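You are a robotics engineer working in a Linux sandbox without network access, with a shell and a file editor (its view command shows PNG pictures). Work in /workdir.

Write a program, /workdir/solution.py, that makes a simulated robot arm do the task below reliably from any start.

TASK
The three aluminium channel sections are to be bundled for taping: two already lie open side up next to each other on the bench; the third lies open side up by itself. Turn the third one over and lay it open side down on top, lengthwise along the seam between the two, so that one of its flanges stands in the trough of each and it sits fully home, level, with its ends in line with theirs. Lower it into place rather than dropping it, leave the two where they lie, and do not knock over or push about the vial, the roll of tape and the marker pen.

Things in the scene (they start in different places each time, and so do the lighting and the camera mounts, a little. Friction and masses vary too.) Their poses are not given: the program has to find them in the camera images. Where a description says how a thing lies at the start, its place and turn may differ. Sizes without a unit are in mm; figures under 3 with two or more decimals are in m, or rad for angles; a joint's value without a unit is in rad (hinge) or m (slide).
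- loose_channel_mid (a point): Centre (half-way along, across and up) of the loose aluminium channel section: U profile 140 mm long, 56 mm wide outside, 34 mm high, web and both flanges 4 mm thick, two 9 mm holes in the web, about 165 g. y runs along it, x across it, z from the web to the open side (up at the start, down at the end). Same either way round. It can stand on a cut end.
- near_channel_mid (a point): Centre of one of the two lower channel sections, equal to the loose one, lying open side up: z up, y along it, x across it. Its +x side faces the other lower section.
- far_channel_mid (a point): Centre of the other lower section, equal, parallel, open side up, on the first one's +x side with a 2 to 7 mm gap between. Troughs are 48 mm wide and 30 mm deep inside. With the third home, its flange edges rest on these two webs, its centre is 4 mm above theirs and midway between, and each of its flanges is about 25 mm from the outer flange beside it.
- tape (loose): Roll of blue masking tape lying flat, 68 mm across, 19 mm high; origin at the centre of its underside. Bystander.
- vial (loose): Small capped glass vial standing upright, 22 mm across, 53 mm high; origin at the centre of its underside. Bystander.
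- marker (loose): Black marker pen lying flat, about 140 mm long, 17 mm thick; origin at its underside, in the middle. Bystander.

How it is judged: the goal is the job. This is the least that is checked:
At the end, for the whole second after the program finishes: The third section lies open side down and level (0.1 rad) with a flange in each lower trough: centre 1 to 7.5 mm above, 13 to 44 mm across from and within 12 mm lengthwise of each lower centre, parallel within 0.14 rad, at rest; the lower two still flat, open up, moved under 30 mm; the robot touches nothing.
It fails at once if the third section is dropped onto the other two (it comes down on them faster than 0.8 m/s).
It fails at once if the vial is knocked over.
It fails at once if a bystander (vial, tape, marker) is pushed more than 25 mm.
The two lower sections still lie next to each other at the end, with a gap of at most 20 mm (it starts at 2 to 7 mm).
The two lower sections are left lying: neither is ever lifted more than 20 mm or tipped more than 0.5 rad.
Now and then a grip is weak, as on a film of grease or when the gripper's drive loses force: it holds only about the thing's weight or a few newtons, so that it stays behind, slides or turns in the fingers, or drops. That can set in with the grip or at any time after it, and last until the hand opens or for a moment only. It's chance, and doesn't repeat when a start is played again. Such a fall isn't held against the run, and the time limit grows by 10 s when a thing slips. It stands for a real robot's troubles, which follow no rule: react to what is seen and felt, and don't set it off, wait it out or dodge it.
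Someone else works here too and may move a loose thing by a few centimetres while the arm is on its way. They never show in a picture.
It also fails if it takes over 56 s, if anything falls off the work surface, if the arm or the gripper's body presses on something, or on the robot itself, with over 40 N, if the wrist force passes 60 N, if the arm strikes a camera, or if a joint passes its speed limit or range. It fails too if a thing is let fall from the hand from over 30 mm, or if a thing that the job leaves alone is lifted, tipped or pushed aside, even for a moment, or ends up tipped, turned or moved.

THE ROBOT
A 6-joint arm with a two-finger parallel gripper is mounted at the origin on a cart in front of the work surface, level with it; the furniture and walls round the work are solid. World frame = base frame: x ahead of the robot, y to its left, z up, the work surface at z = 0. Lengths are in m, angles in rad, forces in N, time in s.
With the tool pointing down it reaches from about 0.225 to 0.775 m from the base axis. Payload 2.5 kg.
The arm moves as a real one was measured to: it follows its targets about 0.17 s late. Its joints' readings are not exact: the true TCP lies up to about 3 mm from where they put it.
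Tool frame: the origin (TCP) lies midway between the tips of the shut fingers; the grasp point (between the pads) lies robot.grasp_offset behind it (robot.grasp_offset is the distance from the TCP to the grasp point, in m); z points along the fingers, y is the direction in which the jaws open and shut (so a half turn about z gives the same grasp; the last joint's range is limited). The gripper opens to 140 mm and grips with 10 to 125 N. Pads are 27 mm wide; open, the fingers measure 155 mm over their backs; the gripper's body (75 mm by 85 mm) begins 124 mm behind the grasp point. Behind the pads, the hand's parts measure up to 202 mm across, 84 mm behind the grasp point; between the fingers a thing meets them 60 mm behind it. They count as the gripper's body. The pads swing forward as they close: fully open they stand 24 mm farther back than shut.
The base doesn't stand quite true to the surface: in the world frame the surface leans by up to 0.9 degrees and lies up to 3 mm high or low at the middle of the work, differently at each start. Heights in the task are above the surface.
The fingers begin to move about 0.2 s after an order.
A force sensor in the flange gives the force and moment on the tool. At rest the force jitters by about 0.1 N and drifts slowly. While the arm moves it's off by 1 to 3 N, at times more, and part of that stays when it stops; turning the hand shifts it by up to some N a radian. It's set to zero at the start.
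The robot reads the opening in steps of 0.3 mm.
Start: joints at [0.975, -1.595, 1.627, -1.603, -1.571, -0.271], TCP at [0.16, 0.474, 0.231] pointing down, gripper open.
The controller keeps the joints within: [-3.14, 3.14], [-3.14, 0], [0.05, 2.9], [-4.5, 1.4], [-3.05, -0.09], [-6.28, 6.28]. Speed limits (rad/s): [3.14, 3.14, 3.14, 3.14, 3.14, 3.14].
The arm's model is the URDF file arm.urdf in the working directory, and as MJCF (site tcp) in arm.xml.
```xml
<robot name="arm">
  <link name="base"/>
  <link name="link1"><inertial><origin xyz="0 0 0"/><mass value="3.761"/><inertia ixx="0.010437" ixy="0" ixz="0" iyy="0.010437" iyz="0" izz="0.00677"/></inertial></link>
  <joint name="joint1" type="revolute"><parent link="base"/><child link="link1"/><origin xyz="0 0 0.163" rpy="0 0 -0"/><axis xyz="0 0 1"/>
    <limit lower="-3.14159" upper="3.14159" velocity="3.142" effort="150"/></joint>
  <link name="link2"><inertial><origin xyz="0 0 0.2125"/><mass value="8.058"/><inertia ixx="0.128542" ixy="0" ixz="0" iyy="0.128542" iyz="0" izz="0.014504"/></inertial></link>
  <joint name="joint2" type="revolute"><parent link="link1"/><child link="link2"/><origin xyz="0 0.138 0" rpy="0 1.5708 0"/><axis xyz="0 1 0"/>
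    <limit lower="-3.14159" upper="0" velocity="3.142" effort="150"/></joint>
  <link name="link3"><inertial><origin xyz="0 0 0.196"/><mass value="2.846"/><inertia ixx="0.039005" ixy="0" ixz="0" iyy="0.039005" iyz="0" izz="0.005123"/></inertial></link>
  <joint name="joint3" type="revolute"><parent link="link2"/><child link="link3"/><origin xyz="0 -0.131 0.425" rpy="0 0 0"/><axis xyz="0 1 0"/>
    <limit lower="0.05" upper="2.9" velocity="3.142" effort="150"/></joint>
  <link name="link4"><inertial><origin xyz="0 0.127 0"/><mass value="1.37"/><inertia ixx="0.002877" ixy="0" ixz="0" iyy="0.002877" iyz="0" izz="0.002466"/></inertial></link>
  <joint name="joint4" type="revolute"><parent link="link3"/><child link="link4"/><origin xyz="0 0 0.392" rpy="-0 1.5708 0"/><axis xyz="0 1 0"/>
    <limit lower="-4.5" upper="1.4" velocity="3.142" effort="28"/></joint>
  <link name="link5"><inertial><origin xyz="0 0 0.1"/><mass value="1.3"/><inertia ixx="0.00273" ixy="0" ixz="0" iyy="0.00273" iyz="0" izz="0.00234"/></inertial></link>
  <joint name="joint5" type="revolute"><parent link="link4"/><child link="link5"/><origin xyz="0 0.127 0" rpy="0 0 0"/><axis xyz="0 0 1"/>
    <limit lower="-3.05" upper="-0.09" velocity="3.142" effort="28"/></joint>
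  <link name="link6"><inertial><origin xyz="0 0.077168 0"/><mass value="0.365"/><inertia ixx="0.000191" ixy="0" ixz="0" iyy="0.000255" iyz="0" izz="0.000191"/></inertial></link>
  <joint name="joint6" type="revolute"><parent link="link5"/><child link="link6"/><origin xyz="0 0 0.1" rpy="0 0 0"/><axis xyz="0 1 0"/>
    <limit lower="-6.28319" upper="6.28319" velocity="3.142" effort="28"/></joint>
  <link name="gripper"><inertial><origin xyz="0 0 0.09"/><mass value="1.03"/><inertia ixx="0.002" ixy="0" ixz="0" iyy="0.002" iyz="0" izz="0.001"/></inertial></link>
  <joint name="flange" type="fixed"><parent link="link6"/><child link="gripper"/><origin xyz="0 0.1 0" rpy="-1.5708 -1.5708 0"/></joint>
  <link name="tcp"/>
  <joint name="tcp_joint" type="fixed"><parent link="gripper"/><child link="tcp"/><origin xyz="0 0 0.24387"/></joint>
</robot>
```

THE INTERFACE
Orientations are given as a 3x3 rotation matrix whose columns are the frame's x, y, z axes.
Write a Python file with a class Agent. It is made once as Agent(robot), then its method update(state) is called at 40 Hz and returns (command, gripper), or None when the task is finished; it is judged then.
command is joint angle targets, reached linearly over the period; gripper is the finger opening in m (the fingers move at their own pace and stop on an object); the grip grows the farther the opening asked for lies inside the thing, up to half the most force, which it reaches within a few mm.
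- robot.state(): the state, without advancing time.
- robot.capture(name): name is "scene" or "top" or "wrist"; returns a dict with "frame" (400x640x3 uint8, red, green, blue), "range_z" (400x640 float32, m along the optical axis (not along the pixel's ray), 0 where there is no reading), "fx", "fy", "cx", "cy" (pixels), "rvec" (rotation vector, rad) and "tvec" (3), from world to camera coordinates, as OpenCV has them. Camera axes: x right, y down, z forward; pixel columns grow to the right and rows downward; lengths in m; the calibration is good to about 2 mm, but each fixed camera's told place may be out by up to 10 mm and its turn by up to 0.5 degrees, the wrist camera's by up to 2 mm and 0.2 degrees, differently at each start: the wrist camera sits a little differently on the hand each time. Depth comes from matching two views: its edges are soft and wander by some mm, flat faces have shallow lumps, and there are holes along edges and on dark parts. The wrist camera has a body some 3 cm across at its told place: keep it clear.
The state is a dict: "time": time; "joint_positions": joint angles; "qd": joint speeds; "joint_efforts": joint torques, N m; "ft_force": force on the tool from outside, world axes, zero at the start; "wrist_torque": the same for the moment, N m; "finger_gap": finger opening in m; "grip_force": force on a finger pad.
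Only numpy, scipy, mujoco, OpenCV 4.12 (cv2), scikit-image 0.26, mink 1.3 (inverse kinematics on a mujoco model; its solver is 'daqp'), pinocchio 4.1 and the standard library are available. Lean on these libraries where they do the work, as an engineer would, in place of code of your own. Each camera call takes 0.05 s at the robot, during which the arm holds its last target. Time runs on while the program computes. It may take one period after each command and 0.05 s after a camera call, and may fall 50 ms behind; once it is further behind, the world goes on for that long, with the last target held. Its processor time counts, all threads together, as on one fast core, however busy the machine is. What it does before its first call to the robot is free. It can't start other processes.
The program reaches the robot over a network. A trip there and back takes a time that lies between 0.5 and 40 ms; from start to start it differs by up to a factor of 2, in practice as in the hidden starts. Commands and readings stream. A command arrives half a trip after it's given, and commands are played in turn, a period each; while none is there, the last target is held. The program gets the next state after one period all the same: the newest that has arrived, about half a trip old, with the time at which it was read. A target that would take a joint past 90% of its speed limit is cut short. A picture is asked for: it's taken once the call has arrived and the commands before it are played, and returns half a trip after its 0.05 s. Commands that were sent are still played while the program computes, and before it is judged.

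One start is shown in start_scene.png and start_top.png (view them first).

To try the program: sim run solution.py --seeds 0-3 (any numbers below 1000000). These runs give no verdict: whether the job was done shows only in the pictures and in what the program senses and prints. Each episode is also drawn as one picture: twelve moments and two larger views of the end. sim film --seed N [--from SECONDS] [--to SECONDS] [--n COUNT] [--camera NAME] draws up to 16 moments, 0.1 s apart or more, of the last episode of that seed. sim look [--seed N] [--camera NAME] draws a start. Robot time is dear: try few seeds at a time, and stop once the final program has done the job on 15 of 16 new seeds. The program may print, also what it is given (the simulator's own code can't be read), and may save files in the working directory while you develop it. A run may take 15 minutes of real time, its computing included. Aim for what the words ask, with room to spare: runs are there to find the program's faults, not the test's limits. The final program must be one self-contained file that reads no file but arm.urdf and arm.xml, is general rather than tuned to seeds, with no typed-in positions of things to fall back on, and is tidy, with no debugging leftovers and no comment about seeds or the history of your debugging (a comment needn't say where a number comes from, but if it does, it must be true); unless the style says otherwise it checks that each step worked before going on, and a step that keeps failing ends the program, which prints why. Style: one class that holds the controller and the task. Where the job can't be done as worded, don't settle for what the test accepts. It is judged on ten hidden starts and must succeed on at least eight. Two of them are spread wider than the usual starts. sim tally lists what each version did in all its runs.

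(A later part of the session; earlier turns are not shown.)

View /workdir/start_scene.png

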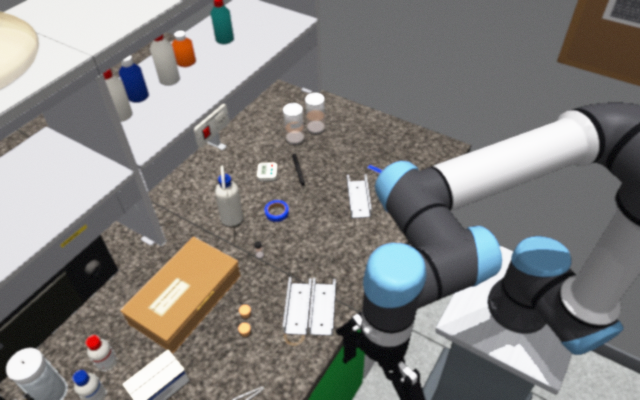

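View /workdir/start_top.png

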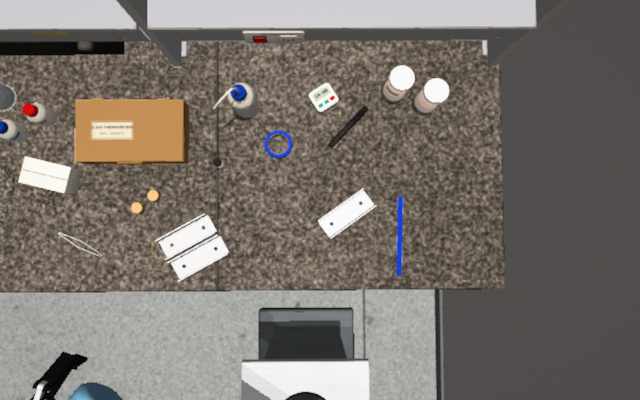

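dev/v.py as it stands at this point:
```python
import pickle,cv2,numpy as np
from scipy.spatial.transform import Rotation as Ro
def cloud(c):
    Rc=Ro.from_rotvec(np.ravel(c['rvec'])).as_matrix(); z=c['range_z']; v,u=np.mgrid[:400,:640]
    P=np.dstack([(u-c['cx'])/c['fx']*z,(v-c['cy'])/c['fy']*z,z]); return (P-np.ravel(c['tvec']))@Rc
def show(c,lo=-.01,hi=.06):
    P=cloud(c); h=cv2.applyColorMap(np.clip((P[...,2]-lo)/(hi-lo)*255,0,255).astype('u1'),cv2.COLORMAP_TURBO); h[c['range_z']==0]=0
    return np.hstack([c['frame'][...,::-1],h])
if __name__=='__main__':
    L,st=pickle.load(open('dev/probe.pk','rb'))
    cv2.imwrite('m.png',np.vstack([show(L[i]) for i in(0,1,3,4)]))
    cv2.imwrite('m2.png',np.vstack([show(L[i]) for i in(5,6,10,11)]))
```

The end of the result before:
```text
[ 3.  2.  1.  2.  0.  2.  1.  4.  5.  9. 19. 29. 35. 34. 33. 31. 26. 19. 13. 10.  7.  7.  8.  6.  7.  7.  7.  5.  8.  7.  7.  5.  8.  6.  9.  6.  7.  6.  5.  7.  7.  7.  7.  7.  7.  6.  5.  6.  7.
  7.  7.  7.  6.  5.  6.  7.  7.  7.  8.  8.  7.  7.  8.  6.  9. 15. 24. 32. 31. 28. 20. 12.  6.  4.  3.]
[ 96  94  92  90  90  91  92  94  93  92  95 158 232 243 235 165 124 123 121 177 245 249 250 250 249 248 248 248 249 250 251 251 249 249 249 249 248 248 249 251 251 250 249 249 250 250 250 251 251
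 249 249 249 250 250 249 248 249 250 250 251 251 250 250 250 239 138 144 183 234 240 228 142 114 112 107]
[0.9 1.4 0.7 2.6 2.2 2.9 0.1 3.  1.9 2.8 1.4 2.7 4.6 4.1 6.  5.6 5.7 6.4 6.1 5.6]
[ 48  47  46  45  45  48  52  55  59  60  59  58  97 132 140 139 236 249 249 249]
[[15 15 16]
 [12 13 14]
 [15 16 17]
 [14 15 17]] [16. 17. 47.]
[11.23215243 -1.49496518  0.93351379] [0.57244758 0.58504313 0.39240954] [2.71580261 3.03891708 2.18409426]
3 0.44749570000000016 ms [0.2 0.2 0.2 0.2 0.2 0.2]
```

```bash
cd /workdir; cat > solution.py <<'E'
"""Turn the loose aluminium channel over and seat it on the seam between the other two.

The hand cannot make the half turn in one grip so close to the bench.  It takes the channel
across its flanges with a leaning hand, stands it on a cut end, takes it again from the web
side and lays it down on the pair.  Every step is planned from the pose last seen, so a channel
that was moved, has slipped or has fallen is found again and carried on with from there.

Poses are 4x4 matrices.  A channel's frame has x across, y along and z towards the open side.
"""
from collections import deque
from itertools import product
from types import SimpleNamespace

import cv2
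import mink
import mujoco
import numpy as np
from scipy import ndimage
from scipy.interpolate import CubicSpline
from scipy.optimize import least_squares
from scipy.spatial import cKDTree
from scipy.spatial.distance import cdist
from scipy.spatial.transform import Rotation

PERIOD = 0.025
TIME_LIMIT = 56.0
MAX_FAILURES = 7
UP = np.array([0.0, 0.0, 1.0])
HAND_DOWN = np.diag([1.0, -1.0, -1.0])

HALF = np.array([0.028, 0.070, 0.017])      # half sizes of a channel
WALL = 0.004
PAIR_OFFSET = HALF[0] + 0.00225             # seam to a lower channel's centre, at the mean gap

PAD_HALF_WIDTH = 0.0135
TIP_MARGIN = 0.006                          # the fingertips stay this far above the underside
LOOK_OPENING = 0.125
SQUEEZE = 0.012                             # the opening asked for lies this far inside the channel
STANDOFF = 0.085                            # the channel is looked at from this far before the grasp
GRASP_ANGLES = np.radians([0, 35, -35, 45, -45])
MAX_LEAN = np.radians(66)
JOINT_LOW = np.array([-3.0, -3.0, 0.2, -4.35, -2.85, -6.1])
JOINT_HIGH = np.array([3.0, -0.15, 2.75, 1.25, -0.3, 6.1])

# Paces: peak joint speed (rad/s), peak TCP speed (m/s) and shortest duration (s).
FREE, CARRY, NEAR = (2.0, 0.7, 0.7), (1.3, 0.35, 0.8), (0.8, 0.15, 0.5)
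CREEP_SPEED = 0.006
TOUCH_FORCE = 3.5

# Capsules round the arm's links: body, both ends of the axis, radius.
ARM_CAPSULES = [
    ("link2", (0, 0, 0.1), (0, 0, 0.425), 0.06), ("link3", (0, 0, 0), (0, 0.14, 0), 0.06),
    ("link3", (0, 0, 0.06), (0, 0, 0.392), 0.045), ("link4", (0, -0.02, 0), (0, 0.127, 0), 0.045),
    ("link5", (0, 0, -0.02), (0, 0, 0.1), 0.045), ("link6", (0, -0.02, 0), (0, 0.08, 0), 0.045)]


def pose(rotation=np.eye(3), position=(0, 0, 0)):
    result = np.eye(4)
    result[:3, :3], result[:3, 3] = rotation, position
    return result


def turn(rotation_vector):
    return cv2.Rodrigues(np.asarray(rotation_vector, float))[0]


def unit(vector):
    return vector / np.linalg.norm(vector)


def angle(a, b):
    """Angle between two unit vectors."""
    return float(np.arccos(np.clip(a @ b, -1, 1)))


def to_world(frame, points):
    return points @ frame[:3, :3].T + frame[:3, 3]


def to_local(frame, points):
    return (points - frame[:3, 3]) @ frame[:3, :3]


def shifted(frame, offset):
    return pose(frame[:3, :3], frame[:3, 3] + offset)


def backed(tool, distance):
    return shifted(tool, -distance * tool[:3, 2])


def difference(a, b):
    """Distance and angle between two poses."""
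    cosine = (np.trace(a[:3, :3].T @ b[:3, :3]) - 1) / 2
    return np.linalg.norm(a[:3, 3] - b[:3, 3]), float(np.arccos(np.clip(cosine, -1, 1)))


def lean_and_twist(rotation):
    """Split a hand orientation into a turn about the vertical and the lean that follows it."""
    axis = np.cross(-UP, rotation[:, 2])
    lean = axis / max(np.linalg.norm(axis), 1e-9) * angle(-UP, rotation[:, 2])
    upright = turn(-lean) @ rotation
    return lean, np.arctan2(upright[1, 0], upright[0, 0])


def wrapped(value):
    return (value + np.pi) % (2 * np.pi) - np.pi


def thinned(points, cell):
    """One point for each occupied cell of a grid."""
    keys = (np.floor(points / cell).astype(np.int64) + 2048) @ [1, 1 << 12, 1 << 24]
    return points[np.unique(keys, return_index=True)[1]]


def channel_shape(offsets):
    """Flat faces and points on the edges of parallel channels at the given x offsets."""
    w, _, h = HALF
    outline = np.array([(-w, -h), (w, -h), (w, h), (w - WALL, h), (w - WALL, WALL - h),
                        (WALL - w, WALL - h), (WALL - w, h), (-w, h)])
    plates = [((0, WALL / 2 - h), (w, WALL / 2)), ((w - WALL / 2, 0), (WALL / 2, h)),
              ((WALL / 2 - w, 0), (WALL / 2, h))]
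    faces, edges = [], []
    for x in offsets:
        for a, b in zip(outline, np.roll(outline, -1, 0)):
            (cx, cz), (dx, dz) = (a + b) / 2, b - a
            faces.append([(x + cx, 0, cz), (abs(dx) / 2, HALF[1], abs(dz) / 2), (dz, 0, -dx)])
        for side, ((cx, cz), (hx, hz)) in product((-1, 1), plates):
            faces.append([(x + cx, side * HALF[1], cz), (hx, 0, hz), (0, side, 0)])
        corners = outline[[7, 0, 1, 2]]
        edges += [(x + cx, y, cz) for cx, cz in corners for y in np.linspace(-1, 1, 11) * HALF[1]]
        edges += [(x + cx, y, cz) for a, b in zip(corners, corners[1:])
                  for cx, cz in np.linspace(a, b, 6)[1:-1] for y in (-HALF[1], HALF[1])]
    centres, halves, normals = np.array(faces, np.float32).transpose(1, 0, 2)
    return SimpleNamespace(centres=centres, halves=halves, normals=normals, edges=np.array(edges),
                           extent=np.abs(edges).max(0))


SINGLE, PAIR = channel_shape([0]), channel_shape([-PAIR_OFFSET, PAIR_OFFSET])


def face_distance(shape, frame, points, faces=slice(None)):
    """Distance from each point to the nearest of the shape's chosen faces."""
    local = to_local(frame, points)
    squares = sum(np.maximum(np.abs(local[:, k] - shape.centres[faces, k, None])
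                             - shape.halves[faces, k, None], 0) ** 2 for k in range(3))
    return np.sqrt(squares.min(0))


def box_distance(shape, frame, points):
    """Distance from each point to the shape's bounding box."""
    return np.linalg.norm(np.maximum(np.abs(to_local(frame, points)) - shape.extent, 0), axis=-1)


def fit_plane(points):
    """The bench as z = a x + b y + c, from points that lie mostly on it."""
    points = points[np.abs(points[:, 2]) < 0.03]
    points = points[::1 + len(points) // 4000].astype(float)
    rows = np.c_[points[:, :2], np.ones(len(points))]
    plane = np.array([0, 0, np.median(points[:, 2])])
    for share in (70, 70, 70, 80, 80):
        error = np.abs(rows @ plane - points[:, 2])
        close = error <= np.percentile(error, share)
        plane = np.linalg.lstsq(rows[close], points[close, 2], rcond=None)[0]
    return plane


class Agent:
    def __init__(self, robot):
        cv2.setNumThreads(1)
        self.robot = robot
        self.model = mujoco.MjModel.from_xml_path("arm.xml")
        self.arm = mink.Configuration(self.model)
        self.tcp_task = mink.FrameTask("tcp", "site", position_cost=1.0, orientation_cost=0.5)
        spheres = [(self.model.body(name).id, centre, radius) for name, a, b, radius in ARM_CAPSULES
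                   for centre in np.linspace(a, b, 2 + int(np.linalg.norm(np.subtract(a, b)) / 0.05))]
        self.link_ids, self.link_centres, self.link_radii = map(np.array, zip(*spheres))
        self.state = self.command = None
        self.opening = 0.14
        self.forces = deque(maxlen=10)
        self.camera_in_hand = None
        self.plane = np.zeros(3)        # the bench, as fit_plane gives it
        self.clutter = None             # k-d tree of points on everything but bench and channels
        self.spots = None               # places on the bench: x, y and the free radius round them
        self.pair = None                # pose of the middle of the two lower channels
        self.channel = None             # pose in which the third channel was last seen
        self.grasp = None               # the grasp in use, None with an empty hand
        self.held = None                # pose of the channel in the tool frame while it is held
        self.lost = False
        self.script = self.run()

    def update(self, state):
        self.state = state
        self.forces.append(np.array(state["ft_force"]))
        if self.command is None:
            self.command = np.array(state["joint_positions"], float)
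        try:
            next(self.script)
        except StopIteration:
            return None
        return self.command.copy(), self.opening

    def say(self, text):
        print(f"[{self.state['time']:5.1f} s] {text}")

    # ------------------------------------------------------------------ the task

    def run(self):
        """Work on until the channel is seen to be home.  A failed step raises RuntimeError."""
        for _ in range(MAX_FAILURES):
            try:
                if self.clutter is None:
                    self.survey()
                    yield from self.inspect_pair()
                yield from self.recover()
                while not self.is_home():
                    goal = yield from self.pick()
                    if goal is not None:
                        yield from self.place(goal)
                self.say("done: the third channel is home")
                return
            except RuntimeError as why:
                self.say(f"step failed: {why}")
                yield from self.halt()
        self.say("giving up: too many steps have failed")

    def inspect_pair(self):
        """Measure the pair with the wrist camera while the hand is still empty."""
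        grasp, _ = self.plan()
        side = (self.channel @ grasp.tool)[:3, 0]
        view = yield from self.look_down_at(self.pair[:3, 3], side, 0.17)
        found = self.locate(view, PAIR, self.pair, [])
        if found is None:
            self.clutter = None
            raise RuntimeError("the wrist camera does not see the pair")
        self.pair = found
        self.update_clutter(view)

    def pick(self):
        """Grasp and lift the channel.  Returns the goal that the grasp was chosen for."""
        grasp, goal = self.plan()
        yield from self.travel(backed(self.channel @ grasp.tool, STANDOFF), LOOK_OPENING)
        for _ in range(3):
            self.observe((yield from self.look()))
            if self.is_home():
                return None
            grasp, goal = self.plan()
            target = self.channel @ grasp.tool
            distance, rotation = difference(self.tool(), backed(target, STANDOFF))
            if distance < 0.025 and rotation < 0.2:
                break
            yield from self.travel(backed(target, STANDOFF), LOOK_OPENING)
        else:
            raise RuntimeError("the channel is never where it was seen before")

        self.opening = grasp.width + 2 * grasp.play
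        yield from self.move(self.path(target, arrive=-STANDOFF * target[:3, 2]), NEAR, 10.0)
        self.observe((yield from self.look()), whole=False)
        distance, rotation = difference(self.channel @ grasp.tool, target)
        if distance > 0.007 or rotation > 0.12:
            raise RuntimeError(f"the channel is {distance * 1000:.0f} mm off its place in the hand")

        yield from self.move_fingers(grasp.width - SQUEEZE, 0.08)
        if abs(self.state["finger_gap"] - grasp.width) > 0.004:
            raise RuntimeError(f"the fingers closed to {self.state['finger_gap'] * 1000:.0f} mm")
        self.grasp, self.held = grasp, np.linalg.inv(grasp.tool)
        by_the_pair = box_distance(PAIR, self.pair, self.channel[:3, 3]) < 0.04
        yield from self.move_straight(shifted(self.tool(), UP * (0.055 if by_the_pair else 0.028)))
        self.observe_held((yield from self.look()))
        self.say(f"holding the channel, to {goal.kind}")
        return goal

    def place(self, goal):
        """Carry the held channel to its goal, lower it until it rests there and let go."""
        for attempt in range(3):
            goal = self.confirmed(goal)
            yield from self.travel(self.hover(goal, self.held), pace=CARRY)
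            view = yield from self.look()
            self.observe_held(view)
            if goal.kind == "seat":
                self.observe_pair(view)
            distance, rotation = difference(self.tool(), self.hover(goal, self.held))
            if distance < 0.012 and rotation < (0.06, 0.15, 0.3)[attempt]:
                break
            self.say(f"correcting by {distance * 1000:.0f} mm and {rotation:.2f} rad")
        else:
            raise RuntimeError("the channel keeps shifting in the fingers")

        for _ in range(3):
            yield from self.lower(goal)
            self.observe_held((yield from self.look()))
            rest = self.rest_pose(goal)
            height = (self.channel[:3, 3] - rest[:3, 3]) @ self.normal()
            tilt = angle(self.channel[:3, :3] @ rest[:3, :3].T @ self.normal(), self.normal())
            self.say(f"lowered: {height * 1000:+.1f} mm, tilted {tilt:.3f} rad")
            if height < 0.005 and tilt < 0.06:
                break
            yield from self.move_straight(shifted(self.tool(), UP * 0.012))
            self.observe_held((yield from self.look()))
            if not self.can_set_down(goal, self.held):
                raise RuntimeError("the channel has shifted too far to be set down here")
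        else:
            raise RuntimeError("the channel does not come to rest")
        yield from self.release(0.008 if goal.kind == "seat" else 0.02)
        if goal.kind == "seat":
            view = yield from self.look()
            self.observe(view)

    def lower(self, goal):
        """Go down to just above the goal, then creep on until the channel is felt to touch."""
        target = shifted(self.rest_pose(goal) @ np.linalg.inv(self.held), UP * 0.005)
        above = max(self.tool()[2, 3] - target[2, 3], 0)
        yield from self.move(self.path(target, arrive=UP * above), NEAR, 8.0)
        yield from self.settle()
        yield from self.creep(0.009, CREEP_SPEED, TOUCH_FORCE)

    def release(self, play):
        yield from self.move_fingers(self.grasp.width + 2 * play, 0.08)
        self.grasp = self.held = None
        yield from self.move_straight(backed(self.tool(), STANDOFF))
        self.opening = LOOK_OPENING

    def recover(self):
        """After a failed step: get to an empty, clear hand and a known pose of the channel."""
        if self.held is not None and self.is_gripping():
            yield from self.put_down_as_held()
        if self.held is not None:
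            self.channel = self.tool() @ self.held
            self.grasp = self.held = None
            self.lost = True
        if self.clearance([self.command], self.opening, channel=self.channel)[0] < 0.02:
            yield from self.move_fingers(max(self.opening, self.state["finger_gap"] + 0.016), 0.1)
            yield from self.move_straight(backed(self.tool(), 0.07), limit=20.0)
        if self.lost:
            yield from self.find_channel()

    def put_down_as_held(self):
        """Lower the channel on to free bench however it hangs in the fingers, and let go."""
        tool = self.tool()
        lowest = self.height(to_world(tool @ self.held, SINGLE.edges)).min()
        if lowest < 0.05:
            yield from self.move_straight(shifted(tool, UP * (0.05 - lowest)), limit=20.0)
        yield from self.place(self.confirmed(None))

    def find_channel(self):
        """Search from above, first where the channel was last seen and then round about."""
        last = self.channel[:3, 3] * [1, 1, 0]
        for offset in ((0, 0, 0), (0.06, 0.16, 0), (-0.06, -0.16, 0)):
            view = yield from self.look_down_at(last + offset, self.tool()[:3, 0], 0.22)
            found = self.search(view)
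            if found is not None:
                self.channel, self.lost = found, False
                self.observe_pair(view)
                self.say(f"found the channel at {found[:3, 3].round(3)}")
                return
        raise RuntimeError("the channel cannot be found")

    def is_home(self):
        across, along, above = to_local(self.pair, self.channel[:3, 3])
        level = angle(-self.channel[:3, 2], self.pair[:3, 2])
        skew = abs(self.channel[:3, 1] @ self.pair[:3, 0])
        if level < 0.3 and np.hypot(across, along) < 0.05:
            self.say(f"on the pair: {across * 1000:+.1f} mm across, {along * 1000:+.1f} mm along, "
                     f"{above * 1000:.1f} mm above, tilt {level:.3f}, skew {skew:.3f}")
        return (abs(across) < 0.008 and abs(along) < 0.006 and abs(above - WALL) < 0.003
                and level < 0.05 and skew < 0.06)

    # ------------------------------------------------------------------ planning

    def normal(self):
        return unit(np.array([-self.plane[0], -self.plane[1], 1.0]))

    def height(self, points):
        return points[..., 2] - points[..., :2] @ self.plane[:2] - self.plane[2]

    def resting(self, rotation, xy):
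        """The pose on the bench of a channel whose rotation has one axis vertical."""
        rotation = turn(np.cross(UP, self.normal())) @ rotation
        surface = np.r_[xy, xy @ self.plane[:2] + self.plane[2]]
        return pose(rotation, surface + self.normal() * (np.abs(self.normal() @ rotation) @ HALF))

    def rest_pose(self, goal):
        if goal.kind == "seat":
            return self.pair @ pose(goal.rotation, (0, 0, WALL))
        return self.resting(goal.rotation, goal.xy)

    def hover(self, goal, held):
        """The tool pose from which the channel is lowered to its goal."""
        height = 0.055 if goal.kind == "seat" else 0.028
        return shifted(self.rest_pose(goal) @ np.linalg.inv(held), UP * height)

    def grasps(self, channel):
        """Grasps across the middle of a channel that come from above, the handiest first."""
        found = []
        for (jaw, face), side, tilt, flip in product(((0, 2), (2, 0)), (1, -1), GRASP_ANGLES, (1, -1)):
            if (jaw == 2) != (abs(channel[2, 0]) > 0.75):
                continue
            outward, closing = side * np.eye(3)[face], flip * np.eye(3)[jaw]
            axis = np.sin(tilt) * np.eye(3)[1] - np.cos(tilt) * outward
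            reach = (2 * HALF[face] - TIP_MARGIN - PAD_HALF_WIDTH * abs(np.sin(tilt))) / 2
            tool = pose(np.column_stack([np.cross(closing, axis), closing, axis]),
                        outward * (HALF[face] - reach) + axis * reach / np.cos(tilt))
            world = channel @ tool
            if angle(-UP, world[:3, 2]) < MAX_LEAN:
                cost = (0.2 * difference(world, self.tool())[1] + 0.8 * (world[2, 0] < -0.2)
                        + abs(abs(tilt) - GRASP_ANGLES[1]) * 3 * (tilt != 0) + 0.5 * (tilt != 0))
                found.append(SimpleNamespace(tool=tool, width=2 * HALF[jaw], play=None, cost=cost))
        return sorted(found, key=lambda grasp: grasp.cost)

    def is_clear(self, tool, opening, margin=0.002, channel=None):
        """Whether the arm can take this tool pose without touching anything."""
        if angle(-UP, tool[:3, 2]) > MAX_LEAN:
            return False
        pan = np.arctan2(tool[1, 3], tool[0, 3]) - 0.25
        roll = wrapped(pan - lean_and_twist(tool[:3, :3])[1])
        joints = self.solve(tool, np.array([pan, -1.5, 1.8, -1.87, -1.57, roll]))
        return joints is not None and self.clearance([joints], opening, channel)[0] > margin

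    def can_take(self, grasp, channel):
        """Whether the grasp is free; sets how much play the fingers can be given for it."""
        tool = channel @ grasp.tool
        for grasp.play in (0.018, 0.008):
            if self.is_clear(tool, grasp.width + 2 * grasp.play):
                return self.is_clear(backed(tool, STANDOFF), LOOK_OPENING, 0.008)
        return False

    def can_set_down(self, goal, held):
        tool = self.rest_pose(goal) @ np.linalg.inv(held)
        opening = 2 * np.abs(held[1, :3]) @ HALF + 0.012
        return (self.is_clear(tool, opening, 0.001)
                and self.is_clear(backed(tool, STANDOFF), LOOK_OPENING, 0.008))

    def seat_goals(self, channel):
        goals = [SimpleNamespace(kind="seat", rotation=np.diag(signs))
                 for signs in ((1.0, -1.0, -1.0), (-1.0, 1.0, -1.0))]
        return sorted(goals, key=lambda goal: difference(self.rest_pose(goal), channel)[1])

    def bench_goals(self, kind, channel, held):
        """Free places to stand or lay the channel with the hand above it, the best first."""
        axes = [np.eye(3)[k] * s for k in ((1,) if kind == "stand" else (2, 0)) for s in (1, -1)]
        top = min(axes, key=lambda axis: (held[:3, :3] @ axis)[2])
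        if angle(-UP, held[:3, :3] @ top) > MAX_LEAN:
            return []
        jaw = held[1, :3]
        level_jaw = unit(channel[:3, :3] @ jaw * [1, 1, 0])
        rotation = Rotation.align_vectors([UP, level_jaw], [top, jaw], [np.inf, 1])[0].as_matrix()
        xy, room = self.spots[:, :2], self.spots[:, 2]
        room = np.minimum(room, box_distance(PAIR, self.pair, np.c_[xy, np.zeros(len(xy))]))
        costs = (3 * np.linalg.norm(xy - channel[:2, 3], axis=1) + 25 * np.maximum(0.15 - room, 0)
                 + np.linalg.norm(xy - self.pair[:2, 3], axis=1))
        yaws = np.radians([0, 25, -25, 50, -50, 90, -90, 135, -135, 180])
        options = sorted((costs[i] + 0.5 * abs(yaw), i, yaw)
                         for i in np.argsort(costs)[:15] if room[i] > 0.08 for yaw in yaws)
        return [SimpleNamespace(kind=kind, rotation=turn(UP * yaw) @ rotation, xy=xy[i])
                for _, i, yaw in options[:60]]

    def can_finish_from(self, channel):
        return any(self.choose_goal("seat", channel, np.linalg.inv(grasp.tool))
                   and self.can_take(grasp, channel) for grasp in self.grasps(channel))

    def choose_goal(self, kind, channel, held):
        goals = self.seat_goals(channel) if kind == "seat" else self.bench_goals(kind, channel, held)
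        for goal in goals:
            if self.can_set_down(goal, held) and (
                    kind != "stand" or self.can_finish_from(self.rest_pose(goal))):
                return goal
        return None

    def plan(self):
        """Choose the next grasp and where to take the channel with it."""
        grasps = self.grasps(self.channel)
        for kind, grasp in product(("seat", "stand", "lay"), grasps):
            if self.can_take(grasp, self.channel):
                goal = self.choose_goal(kind, self.channel, np.linalg.inv(grasp.tool))
                if goal:
                    return grasp, goal
        self.lost = True
        raise RuntimeError("there is no free grasp on the channel")

    def confirmed(self, goal):
        """The goal if it still suits the way the channel sits in the hand, or else another."""
        if goal and self.can_set_down(goal, self.held):
            return goal
        for kind in ("seat", "stand", "lay") if goal else ("lay", "stand"):
            other = self.choose_goal(kind, self.tool() @ self.held, self.held)
            if other:
                self.say(f"changing the goal to {kind}")
                return other
        raise RuntimeError("the channel cannot be set down as it sits in the hand")

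    # ------------------------------------------------------------------ kinematics and clearance

    def forward(self, joints):
        self.arm.update(joints)
        site = self.arm.data.site("tcp")
        return pose(site.xmat.reshape(3, 3), site.xpos)

    def tool(self):
        """The tool pose last commanded."""
        return self.forward(self.command)

    def solve(self, tool, seed):
        """Joint angles near the seed for a tool pose, or None if there are none in range."""
        self.arm.update(seed)
        self.tcp_task.set_target(mink.SE3.from_matrix(tool))
        for _ in range(20):
            step = mink.solve_ik(self.arm, [self.tcp_task], 1.0, "daqp", damping=1e-6, limits=[])
            size = np.abs(step).max()
            self.arm.integrate_inplace(step, min(1.0, 0.5 / max(size, 1e-9)))
            joints = self.arm.q
            if size < 2e-3:
                return joints if np.all((JOINT_LOW < joints) & (joints < JOINT_HIGH)) else None
        return None

    def hand_spheres(self, opening):
        """Rows of x, y, z and radius that cover the hand; the last five are body and camera."""
        tip, side = -0.024 * (opening / 0.14) ** 2.6, opening / 2
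        finger = [(x, side + 0.004, tip - z, 0.004) for x in (-0.0095, 0, 0.0095)
                  for z in (0.004, 0.012, 0.02, 0.03, 0.04)]
        finger += [(0, side + 0.01, tip - 0.055, 0.015), (0, side + 0.015, tip - 0.08, 0.022),
                   (0, side / 2 + 0.035, tip / 2 - 0.115, 0.025)]
        body = [(0, y, z, 0.045) for y in (-0.02, 0.02) for z in (-0.17, -0.215)]
        return np.vstack([finger, np.multiply(finger, (1, -1, 1, 1)), body,
                          np.r_[self.camera_in_hand, 0.028]])

    def arm_spheres(self, joints):
        """The tool pose and the centres of the spheres that cover the arm's links."""
        tool = self.forward(joints)
        data = self.arm.data
        rotations = data.xmat[self.link_ids].reshape(-1, 3, 3)
        return tool, data.xpos[self.link_ids] + np.einsum("nij,nj->ni", rotations, self.link_centres)

    def clearance(self, path, opening, channel=None, held=None):
        """For each set of joint angles, the room that arm, hand and a held channel have left."""
        hand = self.hand_spheres(opening)
        load = np.empty((0, 3)) if held is None else to_world(held, SINGLE.edges)
        radii = np.r_[hand[:, 3], np.zeros(len(load)), self.link_radii + 0.012]
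        inner = self.link_ids <= self.model.body("link4").id
        rooms = []
        for joints in path:
            tool, links = self.arm_spheres(joints)
            centres = np.vstack([to_world(tool, np.vstack([hand[:, :3], load])), links])
            room = np.minimum(self.height(centres), face_distance(PAIR, self.pair, centres))
            room = np.minimum(room, self.clutter.query(centres, distance_upper_bound=0.1)[0] - 0.006)
            if channel is not None:
                room = np.minimum(room, box_distance(SINGLE, channel, centres))
            own = (cdist(to_world(tool, hand[-5:, :3]), links[inner])
                   - hand[-5:, 3:] - self.link_radii[inner])
            rooms.append(min((room - radii).min(), own.min()))
        return np.array(rooms)

    def path(self, target, leave=0.0, arrive=0.0, long_way=False):
        """Joint waypoints along a Bezier curve to the target, or None if it is out of reach.

        leave and arrive are the offsets of the curve's inner control points from its ends.
        """
        start = self.tool()
        (lean0, twist0), (lean1, twist1) = lean_and_twist(start[:3, :3]), lean_and_twist(target[:3, :3])
        twist = wrapped(twist1 - twist0)
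        twist -= long_way * np.copysign(2 * np.pi, twist)
        a, b = start[:3, 3], target[:3, 3]
        distance, rotation = difference(start, target)
        count = int(np.clip(6 + distance / 0.025 + rotation / 0.15, 6, 28))
        waypoints = [self.command]
        for u in np.linspace(0, 1, count)[1:]:
            position = ((1 - u) ** 3 * a + 3 * u * (1 - u) ** 2 * (a + leave)
                        + 3 * u * u * (1 - u) * (b + arrive) + u ** 3 * b)
            w = u * u * (3 - 2 * u)
            orientation = turn(lean0 + w * (lean1 - lean0)) @ turn(UP * (twist0 + w * twist)) @ HAND_DOWN
            joints = self.solve(pose(orientation, position), waypoints[-1])
            if joints is None or np.abs(joints - waypoints[-1]).max() > 0.8:
                return None
            waypoints.append(joints)
        return np.array(waypoints)

    # ------------------------------------------------------------------ motion

    def travel(self, target, opening=None, pace=FREE):
        """Move to the target along the lowest arc that keeps clear of everything."""
        self.opening = opening or self.opening
        lying = self.channel if self.held is None else None
        climb = target[2, 3] - self.tool()[2, 3]
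        best, best_room = None, -0.01
        for long_way, rise in product((False, True), (0.0, 0.04, 0.09, 0.15, 0.22)):
            lifts = (rise + max(climb, 0), rise + max(-climb, 0)) if rise else (0, 0)
            path = self.path(target, UP * lifts[0], UP * lifts[1], long_way)
            if path is None:
                continue
            room = self.clearance(path, self.opening, lying, self.held)
            spare = room.min() - min(0.02, room[0] - 0.003, room[-1] - 0.003)
            if spare > best_room and room.min() > min(0.003, room[0] - 0.003):
                best, best_room = path, spare
            if best_room >= 0:
                break
        yield from self.move(best, pace, 20.0)

    def move_straight(self, target, limit=12.0):
        step = (target[:3, 3] - self.tool()[:3, 3]) / 3
        yield from self.move(self.path(target, step, -step), NEAR, limit)

    def move(self, path, pace, force_limit):
        """Follow joint waypoints smoothly from rest to rest, minding the force and the grip."""
        if path is None:
            raise RuntimeError("there is no free way to the next pose")
        joint_speed, tool_speed, shortest = pace
        tips = np.array([self.forward(joints)[:3, 3] for joints in path])
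        spans = np.maximum(np.abs(np.diff(path, axis=0)).max(1) / joint_speed,
                           np.linalg.norm(np.diff(tips, axis=0), axis=1) / tool_speed)
        times = np.r_[0, np.cumsum(spans + 1e-6)]
        spline = CubicSpline(times / times[-1], path)
        duration = max(times[-1] * np.pi / 2, shortest + 0.6 * times[-1])
        for phase in np.linspace(0, np.pi, int(duration / PERIOD) + 2)[1:]:
            self.command = spline((1 - np.cos(phase)) / 2)
            yield
            self.check_grip()
            jump = np.linalg.norm(self.forces[-1] - self.forces[0])
            if jump > force_limit:
                raise RuntimeError(f"met something with {jump:.0f} N")

    def creep(self, depth, speed, touch_force):
        """Go slowly down by up to depth, stopping when something pushes back."""
        start, first = self.tool(), self.command
        last = self.solve(shifted(start, -UP * depth), first)
        if last is None:
            raise RuntimeError("the hand cannot go lower")
        tare = np.mean(list(self.forces)[-3:], axis=0)
        for share in np.linspace(0, 1, int(depth / speed / PERIOD)):
            self.command = first + share * (last - first)
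            yield
            self.check_grip()
            if (self.forces[-1] - tare)[2] > touch_force:
                self.command = np.array(self.state["joint_positions"])
                return

    def halt(self):
        """Bring the arm to rest where it is."""
        self.command = np.array(self.state["joint_positions"])
        for _ in range(12):
            yield

    def settle(self):
        for _ in range(24):
            yield
            if np.abs(self.state["joint_positions"] - self.command).max() < 0.0012:
                return

    def move_fingers(self, opening, speed):
        start = self.state["finger_gap"]
        for self.opening in np.linspace(start, opening, 2 + int(abs(opening - start) / speed / PERIOD)):
            yield
        for _ in range(11):
            yield

    def is_gripping(self):
        return self.state["finger_gap"] > self.grasp.width - SQUEEZE / 2

    def check_grip(self):
        if self.held is not None and not self.is_gripping():
            raise RuntimeError("the channel has left the fingers")

    # ------------------------------------------------------------------ seeing

    def capture(self, name, stride):
        """A picture as world points, with what is needed to project back into it."""
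        shot = self.robot.capture(name)
        depth = shot["range_z"][::stride, ::stride]
        focal = np.array([shot["fx"], shot["fy"]]) / stride
        centre = np.array([shot["cx"], shot["cy"]]) / stride
        camera = np.linalg.inv(pose(turn(np.ravel(shot["rvec"])), np.ravel(shot["tvec"])))
        rows, columns = np.indices(depth.shape)
        rays = np.dstack([(columns - centre[0]) / focal[0], (rows - centre[1]) / focal[1],
                          np.ones(depth.shape)]) @ camera[:3, :3].T
        return SimpleNamespace(camera=camera, focal=focal, centre=centre, depth=depth, rays=rays,
                               points=camera[:3, 3] + rays * depth[..., None],
                               colour=np.ascontiguousarray(shot["frame"][::stride, ::stride]))

    @staticmethod
    def project(view, points):
        """Rows and columns at which points appear, and their depths."""
        local = to_local(view.camera, points)
        pixels = local[:, :2] / np.maximum(local[:, 2:], 1e-3) * view.focal + view.centre
        return pixels.T[::-1], local[:, 2]

    def look(self):
        """Let the arm come to rest and take a wrist picture."""
        yield from self.settle()
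        view = self.capture("wrist", 2)
        self.state = self.robot.state()
        view.tool = self.forward(self.state["joint_positions"])
        valid = view.depth > 0
        bench = view.points[valid & (view.depth < 0.6)]
        bench = bench[np.abs(self.height(bench)) < 0.012]
        if len(bench) > 8000:
            self.plane = fit_plane(bench)
        view.height = self.height(view.points)
        dark = view.colour.max(2) < 36
        view.hand = dark & (view.depth < 0.27) & (~valid | (view.height > 0.006))
        view.raised = valid & (view.height > 0.0022) & (view.depth < 0.7)
        spread = cv2.morphologyEx(view.depth, cv2.MORPH_GRADIENT, np.ones((3, 3), np.uint8))
        view.smooth = spread < 0.025
        grey = view.colour.min(2) > 0.6 * view.colour.max(2)
        view.metal = view.raised & ~dark & grey & (view.height < 0.3)
        return view

    def look_down_at(self, point, side, height):
        """Look at a point from above, with the camera as nearly as possible on the given side."""
        for swing in (0, 0.8, -0.8, 1.6, -1.6, np.pi):
            rotation = turn(UP * (np.arctan2(side[1], side[0]) + swing)) @ HAND_DOWN
            target = pose(rotation, point * [1, 1, 0] + UP * height - 0.06 * rotation[:, 0])
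            if self.is_clear(target, 0.14, 0.015):
                yield from self.travel(target, 0.14)
                return (yield from self.look())
        raise RuntimeError(f"there is no room to look at {point.round(2)}")

    def survey(self):
        """From the top camera: the bench, the channels' rough poses and what is in the way."""
        self.camera_in_hand = to_local(self.tool(), self.capture("wrist", 8).camera[:3, 3])
        view = self.capture("top", 1)
        valid = (view.depth > 0) & (np.hypot(view.points[..., 0], view.points[..., 1]) < 1.1)
        plane = fit_plane(view.points[valid & (view.points[..., 0] > 0.25)])
        height = view.points[..., 2] - view.points[..., :2] @ plane[:2] - plane[2]
        flat = valid & (np.abs(height) < 0.012) & (view.points[..., 0] > 0.25)

        white = cv2.blur(view.colour, (3, 3)).min(2)
        bright = (white > np.median(white[flat]) + 0.3 * (255 - np.median(white[flat]))).astype(np.uint8)
        bright = cv2.morphologyEx(bright, cv2.MORPH_OPEN, np.ones((3, 3), np.uint8))
        bright = cv2.morphologyEx(bright, cv2.MORPH_CLOSE, np.ones((6, 6), np.uint8))
        labels, _ = ndimage.label(bright)
        blobs = []
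        for label, window in enumerate(ndimage.find_objects(labels), 1):
            blob = (labels[window] == label) & valid[window]
            if blob.sum() < 400 or not -0.01 < np.median(height[window][blob]) < 0.03:
                continue
            rays = view.rays[window][labels[window] == label]
            level = np.median((view.points[..., 2] - height)[window][blob]) + HALF[2]
            outline = view.camera[:2, 3] + rays[:, :2] * (level - view.camera[2, 3]) / rays[:, 2:]
            xy, sizes, degrees = cv2.minAreaRect(outline.astype(np.float32))
            yaw = np.radians(degrees) + (sizes[0] > sizes[1]) * np.pi / 2
            blobs.append((np.sort(sizes), pose(turn(UP * yaw), np.r_[xy, HALF[2]])))
        found = []
        for shape in (SINGLE, PAIR):
            errors = [np.abs(sizes - 2 * shape.extent[:2]).max() for sizes, _ in blobs]
            if not errors or min(errors) > 0.028:
                raise RuntimeError("the top camera does not show the three channels")
            found.append(blobs[int(np.argmin(errors))][1])
        self.channel, self.pair = found

        points = np.dstack([view.points[..., :2], height])
        things = thinned(points[valid & (height > 0.013)], 0.01)
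        tool, links = self.arm_spheres(self.command)
        own = np.vstack([links, to_world(tool, self.hand_spheres(0.14)[:, :3]), np.zeros(3)])
        things = things[(cKDTree(own).query(things)[0] > 0.13)
                        & (box_distance(SINGLE, self.channel, things) > 0.02)
                        & (box_distance(PAIR, self.pair, things) > 0.02)]
        # Walls and shelves reach up out of the picture.
        walls = thinned(things[things[:, 2] > 0.25] * [1, 1, 0], 0.02)
        self.clutter = cKDTree(np.vstack([things] + [walls + UP * z for z in np.arange(0.25, 0.9, 0.025)]))

        grid = np.mgrid[0.1:0.8:0.03, -0.6:0.6:0.03].reshape(2, -1).T
        flat_xy = cKDTree(thinned(points[flat] * [1, 1, 0], 0.01)[:, :2])
        off_bench = grid[flat_xy.query(grid)[0] > 0.02]
        room = cKDTree(np.vstack([off_bench, things[:, :2]])).query(grid)[0]
        self.spots = np.c_[grid, room][(room > 0.08) & (np.linalg.norm(grid, axis=1) < 0.68)]

    def update_clutter(self, view):
        """Drop the clutter that the wrist camera sees through and add what it sees."""
        points = self.clutter.data
        pixels, depths = self.project(view, points)
        nearest = cv2.erode(view.depth, np.ones((3, 3), np.uint8))
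        points = points[(ndimage.map_coordinates(nearest, pixels, order=0) < depths + 0.006) | (depths < 0.1)]
        off_hand = cv2.dilate(view.hand.astype(np.uint8), np.ones((7, 7), np.uint8)) == 0
        seen = thinned(view.points[view.raised & view.smooth & off_hand & (view.height > 0.008)
                                   & (view.height < 0.2) & (view.depth > 0.2)], 0.006)
        seen = seen[(box_distance(SINGLE, self.channel, seen) > 0.02)
                    & (box_distance(PAIR, self.pair, seen) > 0.015) & (seen[:, 0] > 0.25)]
        points = np.vstack([points, seen])
        self.clutter = cKDTree(points[box_distance(SINGLE, self.channel, points) > 0.012])

    def unexplained(self, view, others):
        """The metal-coloured pixels that do not belong to the other (shape, pose) things."""
        mask = view.metal.copy()
        for shape, frame in others:
            close = mask.copy()
            close[mask] = box_distance(shape, frame, view.points[mask]) < 0.004
            mask[close] = face_distance(shape, frame, view.points[close]) > 0.004
        return mask

    def fit(self, view, shape, frame, mask, free=range(6), count=500):
        """Fit a shape to the masked points, keeping its outline off what is seen behind it.

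        free lists the shifts (0-2) and turns (3-5) in the shape's own frame that may change.
        Returns the pose and a score between 0 and 1 for how well it explains the picture.
        """
        points = view.points[mask & view.smooth]
        if len(points) < 80:
            return frame, 0.0
        points = points[np.linspace(0, len(points) - 1, min(count, len(points))).astype(int)]
        depths = self.project(view, to_world(frame, shape.edges))[1]
        hidden = view.hand | (view.depth == 0) | (view.raised & (view.depth < np.median(depths)))
        behind = ~(mask | hidden)
        outside = cv2.distanceTransform(behind.astype(np.uint8), cv2.DIST_L2, 3)
        outside = np.minimum(outside, 50) * (np.median(depths) / view.focal[0])
        free = list(free)
        scale = np.array([1, 1, 1, 15, 15, 15])[free] * 1e-3

        def moved(values):
            change = np.zeros(6)
            change[free] = values * scale
            return frame @ pose(turn(change[3:]), change[:3])

        def errors(trial):
            pixels = self.project(view, to_world(trial, shape.edges))[0]
            return (1000 * face_distance(shape, trial, points, facing),
                    1000 * ndimage.map_coordinates(outside, pixels, order=1))

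        for softness in (4.0, 1.2):
            eye = to_local(frame, view.camera[:3, 3])
            facing = np.sum((eye - shape.centres) * shape.normals, axis=1) > 0
            result = least_squares(lambda v: np.concatenate([*errors(moved(v - 1)), 0.05 * (v - 1)]),
                                   np.ones(len(free)), loss="soft_l1", f_scale=softness, diff_step=0.02,
                                   x_scale=10.0, ftol=3e-3, max_nfev=12)
            frame = moved(result.x - 1)
        surface, outline = errors(frame)
        return frame, np.mean(surface < 3.5) * np.mean(outline < 3.5)

    def locate(self, view, shape, guess, others, reach=0.03, free=range(6)):
        """The pose of a shape that lies near the guess, or None if it is not there."""
        candidates = self.unexplained(view, others)
        points = view.points[candidates]
        for distance in (reach, 0.012):
            mask = candidates.copy()
            mask[candidates] = box_distance(shape, guess, points) < distance
            guess, score = self.fit(view, shape, guess, mask, free)
        self.say(f"  fit {score:.2f} n {mask.sum()}")
        return guess if score > 0.75 else None

    def search(self, view):
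        """The pose of the third channel, however it lies in the picture, or None."""
        mask = self.unexplained(view, [(PAIR, self.pair)])
        mask[mask] = self.clutter.query(view.points[mask], distance_upper_bound=0.02)[0] > 0.01
        mask = cv2.morphologyEx(mask.astype(np.uint8), cv2.MORPH_OPEN, np.ones((2, 2), np.uint8)) > 0
        labels, _ = ndimage.label(cv2.dilate(mask.astype(np.uint8), np.ones((5, 5), np.uint8)))
        sizes = np.bincount(labels[mask & view.smooth], minlength=1)
        for label in np.argsort(-sizes)[:3]:
            blob = mask & (labels == label)
            points = view.points[blob & view.smooth]
            if len(points) < 150:
                break
            along = np.linalg.eigh(np.cov(points.T))[1][:, 2]
            if np.percentile(self.height(points), 98) > 0.115:
                along = self.normal()
            across = unit(np.cross(along, UP if abs(along[2]) < 0.9 else (1, 0, 0)))
            fits = []
            for roll in np.arange(8) * np.pi / 4:
                rotation = np.column_stack([across, along, np.cross(across, along)]) @ turn((0, roll, 0))
                guess = pose(rotation, rotation @ np.percentile(points @ rotation, (1, 99), axis=0).mean(0))
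                guess[2, 3] -= min(self.height(to_world(guess, SINGLE.edges)).min(), 0)
                fits.append(self.fit(view, SINGLE, guess, blob, count=150))
            found = self.locate(view, SINGLE, max(fits, key=lambda f: f[1])[0], [(PAIR, self.pair)], 0.015)
            if found is not None:
                return found
        return None

    def observe(self, view, whole=True):
        """Update the pose of the channel that lies before the empty hand."""
        found = self.locate(view, SINGLE, self.channel, [(PAIR, self.pair)])
        if found is None and whole:
            found = self.search(view)
        if found is None:
            self.lost = True
            raise RuntimeError("the channel is not where it was")
        self.channel = found
        if whole:
            self.update_clutter(view)

    def observe_pair(self, view):
        """Update the pair's place on the bench from as much of it as is in sight."""
        found = self.locate(view, PAIR, self.pair, [(SINGLE, self.channel)], 0.015, free=(0, 1, 2, 5))
        if found is not None:
            self.say(f"  pair moved {to_local(self.pair, found[:3, 3]).round(4)} {difference(self.pair, found)[1]:.3f}")
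            self.pair = found

    def observe_held(self, view):
        """Update how the channel sits in the fingers, where it can slide and turn about the pads."""
        self.check_grip()
        pads = pose(position=(0, 0, -0.014))
        for swing in (0, 0.35, -0.35, 0.7, -0.7, 1.1, -1.1, 1.5):
            guess = view.tool @ pads @ pose(turn((0, swing, 0))) @ np.linalg.inv(pads) @ self.held
            found = self.locate(view, SINGLE, guess, [(PAIR, self.pair)])
            if found is not None:
                old = self.held
                self.channel, self.held = found, np.linalg.inv(view.tool) @ found
                self.say(f"  held moved {to_local(old, self.held[:3, 3]).round(4)} {Rotation.from_matrix(old[:3,:3].T@self.held[:3,:3]).as_rotvec().round(3)}")
                return
        raise RuntimeError("the channel cannot be made out between the fingers")
E
cat > dev/off.py <<'E'
import sys,time,pickle; sys.path[:0]=['dev','.']
import numpy as np, cv2
import solution as S
from solution import *
np.set_printoptions(linewidth=200,suppress=True,precision=4)
L,st=pickle.load(open('dev/probe.pk','rb'))
class R:
    def __init__(s): s.w=L[2]; s.top=L[0]
    def capture(s,n): return s.w if n=='wrist' else s.top
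    def state(s): return s.w['state']
def drain(g):
    try:
        while True: next(g)
    except StopIteration as e: return e.value
def make():
    r=R(); a=Agent(r); a.state=st[0][0]; a.command=a.state['joint_positions'].copy()
    t=time.process_time(); a.survey(); print('survey',time.process_time()-t,a.clutter.n,len(a.spots)); return r,a
def overlay(a,v,items):
    im=cv2.resize(v.colour[...,::-1].copy(),None,fx=2,fy=2)
    for sh,T in items:
        if T is None: continue
        px=a.project(v,to_world(T,sh.edges))[0]
        for r,c in px.T: cv2.circle(im,(int(round(c*2+.5)),int(round(r*2+.5))),1,(0,0,255),-1)
    return im
if __name__=='__main__':
    r,a=make(); print(a.channel,a.pair)
    t=time.process_time(); print(a.plan(),time.process_time()-t)
    ims=[]
    for i in(3,4,5,6):
        r.w=L[i]; a.state=L[i]['state']; a.command=a.state['joint_positions']
        t=time.process_time(); v=drain(a.look()); t1=time.process_time()
        c=a.locate(v,SINGLE,a.channel,[(PAIR,a.pair)]); t2=time.process_time(); p=a.locate(v,PAIR,a.pair,[]); t3=time.process_time(); s=a.search(v); t4=time.process_time()
        print(i,a.plane,np.diff([t,t1,t2,t3,t4]))
        for x in(c,p,s):
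            if x is not None: print(x[:3,3],x[:3,1],x[:3,2],a.height(x[:3,3]))
        ims.append(overlay(a,v,[(SINGLE,c),(PAIR,p)]))
    cv2.imwrite('m.png',np.vstack([np.hstack(ims[:2]),np.hstack(ims[2:])]))
E
OMP_NUM_THREADS=1 python dev/off.py
```

View /workdir/m.png

```text
survey 0.07924717800000003 21400 169
[[-0.9492 -0.3148  0.      0.497 ]
 [ 0.3148 -0.9492  0.      0.0724]
 [ 0.      0.      1.      0.017 ]
 [ 0.      0.      0.      1.    ]] [[ 0.9997 -0.0236  0.      0.5563]
 [ 0.0236  0.9997  0.     -0.1786]
 [ 0.      0.      1.      0.017 ]
 [ 0.      0.      0.      1.    ]]
(namespace(tool=array([[ 0.    , -1.    , -0.    ,  0.    ],
       [-0.8192, -0.    , -0.5736, -0.0071],
       [ 0.5736, -0.    , -0.8192, -0.0033],
       [ 0.    ,  0.    ,  0.    ,  1.    ]]), width=np.float64(0.056), play=0.018, cost=np.float64(0.6221772294847889)), namespace(kind='stand', rotation=array([[-0.9492, -0.    ,  0.3148],
       [ 0.3148, -0.    ,  0.9492],
       [-0.    ,  1.    ,  0.    ]]), xy=array([0.49, 0.12]))) 0.02795081899999996
[  2.8 s]   fit 0.97 n 1904
[  2.8 s]   fit 0.98 n 1144
[  2.8 s]   fit 0.97 n 1903
3 [0.0008 0.0086 0.0017] [0.0114 0.0188 0.0203 0.1259]
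[0.4935 0.0752 0.0197] [-0.2856 -0.9583 -0.0049] [ 0.0037 -0.0062  1.    ] 0.017004227328066324
[ 0.558  -0.1786  0.0155] [-0.0836  0.9955  0.0455] [ 0.0038 -0.0454  0.999 ] 0.014909907839600776
[0.4935 0.0752 0.0197] [-0.2853 -0.9584 -0.0049] [ 0.0037 -0.0062  1.    ] 0.017005698013705137
[  5.4 s]   fit 0.98 n 328
[  5.4 s]   fit 0.98 n 3440
[  5.4 s]   fit 0.84 n 349
4 [0.0014 0.0097 0.0018] [0.0109 0.019  0.0183 0.1296]
[0.4901 0.0761 0.02  ] [-0.3179 -0.9481 -0.0027] [-0.0218  0.0045  0.9998] 0.01670771358166509
[ 0.5522 -0.176   0.0178] [-0.0416  0.9991  0.0099] [ 0.0033 -0.0098  0.9999] 0.016935548629342198
[0.4724 0.039  0.0197] [-0.964   0.2655 -0.0146] [-0.0098  0.0192  0.9998] 0.016823357532195132
[  8.0 s]   fit 0.98 n 1946
[  8.0 s]   fit 0.00 n 0
[  8.0 s]   fit 0.98 n 1946
5 [ 0.0075  0.0093 -0.0003] [0.0108 0.0165 0.0006 0.1131]
[0.4944 0.0755 0.0212] [-0.3029 -0.9529 -0.0138] [-0.0043 -0.0132  0.9999] 0.017095807731540978
[0.4944 0.0755 0.0212] [-0.3028 -0.953  -0.0138] [-0.0043 -0.0132  0.9999] 0.017095868587000383
[ 10.6 s]   fit 1.00 n 2268
[ 10.6 s]   fit 0.96 n 2416
[ 10.6 s]   fit 1.00 n 2268
6 [-0.0064  0.0069  0.0049] [0.0114 0.0186 0.0179 0.1139]
[0.4923 0.074  0.0194] [-0.2883 -0.9575 -0.0065] [ 0.0261 -0.0147  0.9996] 0.017118923793900807
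[ 0.5545 -0.1794  0.0171] [-0.0391  0.9992  0.0073] [ 0.0083 -0.007   0.9999] 0.017010921806345093
[0.4923 0.074  0.0194] [-0.2883 -0.9575 -0.0065] [ 0.0261 -0.0147  0.9996] 0.017118918630876563
```

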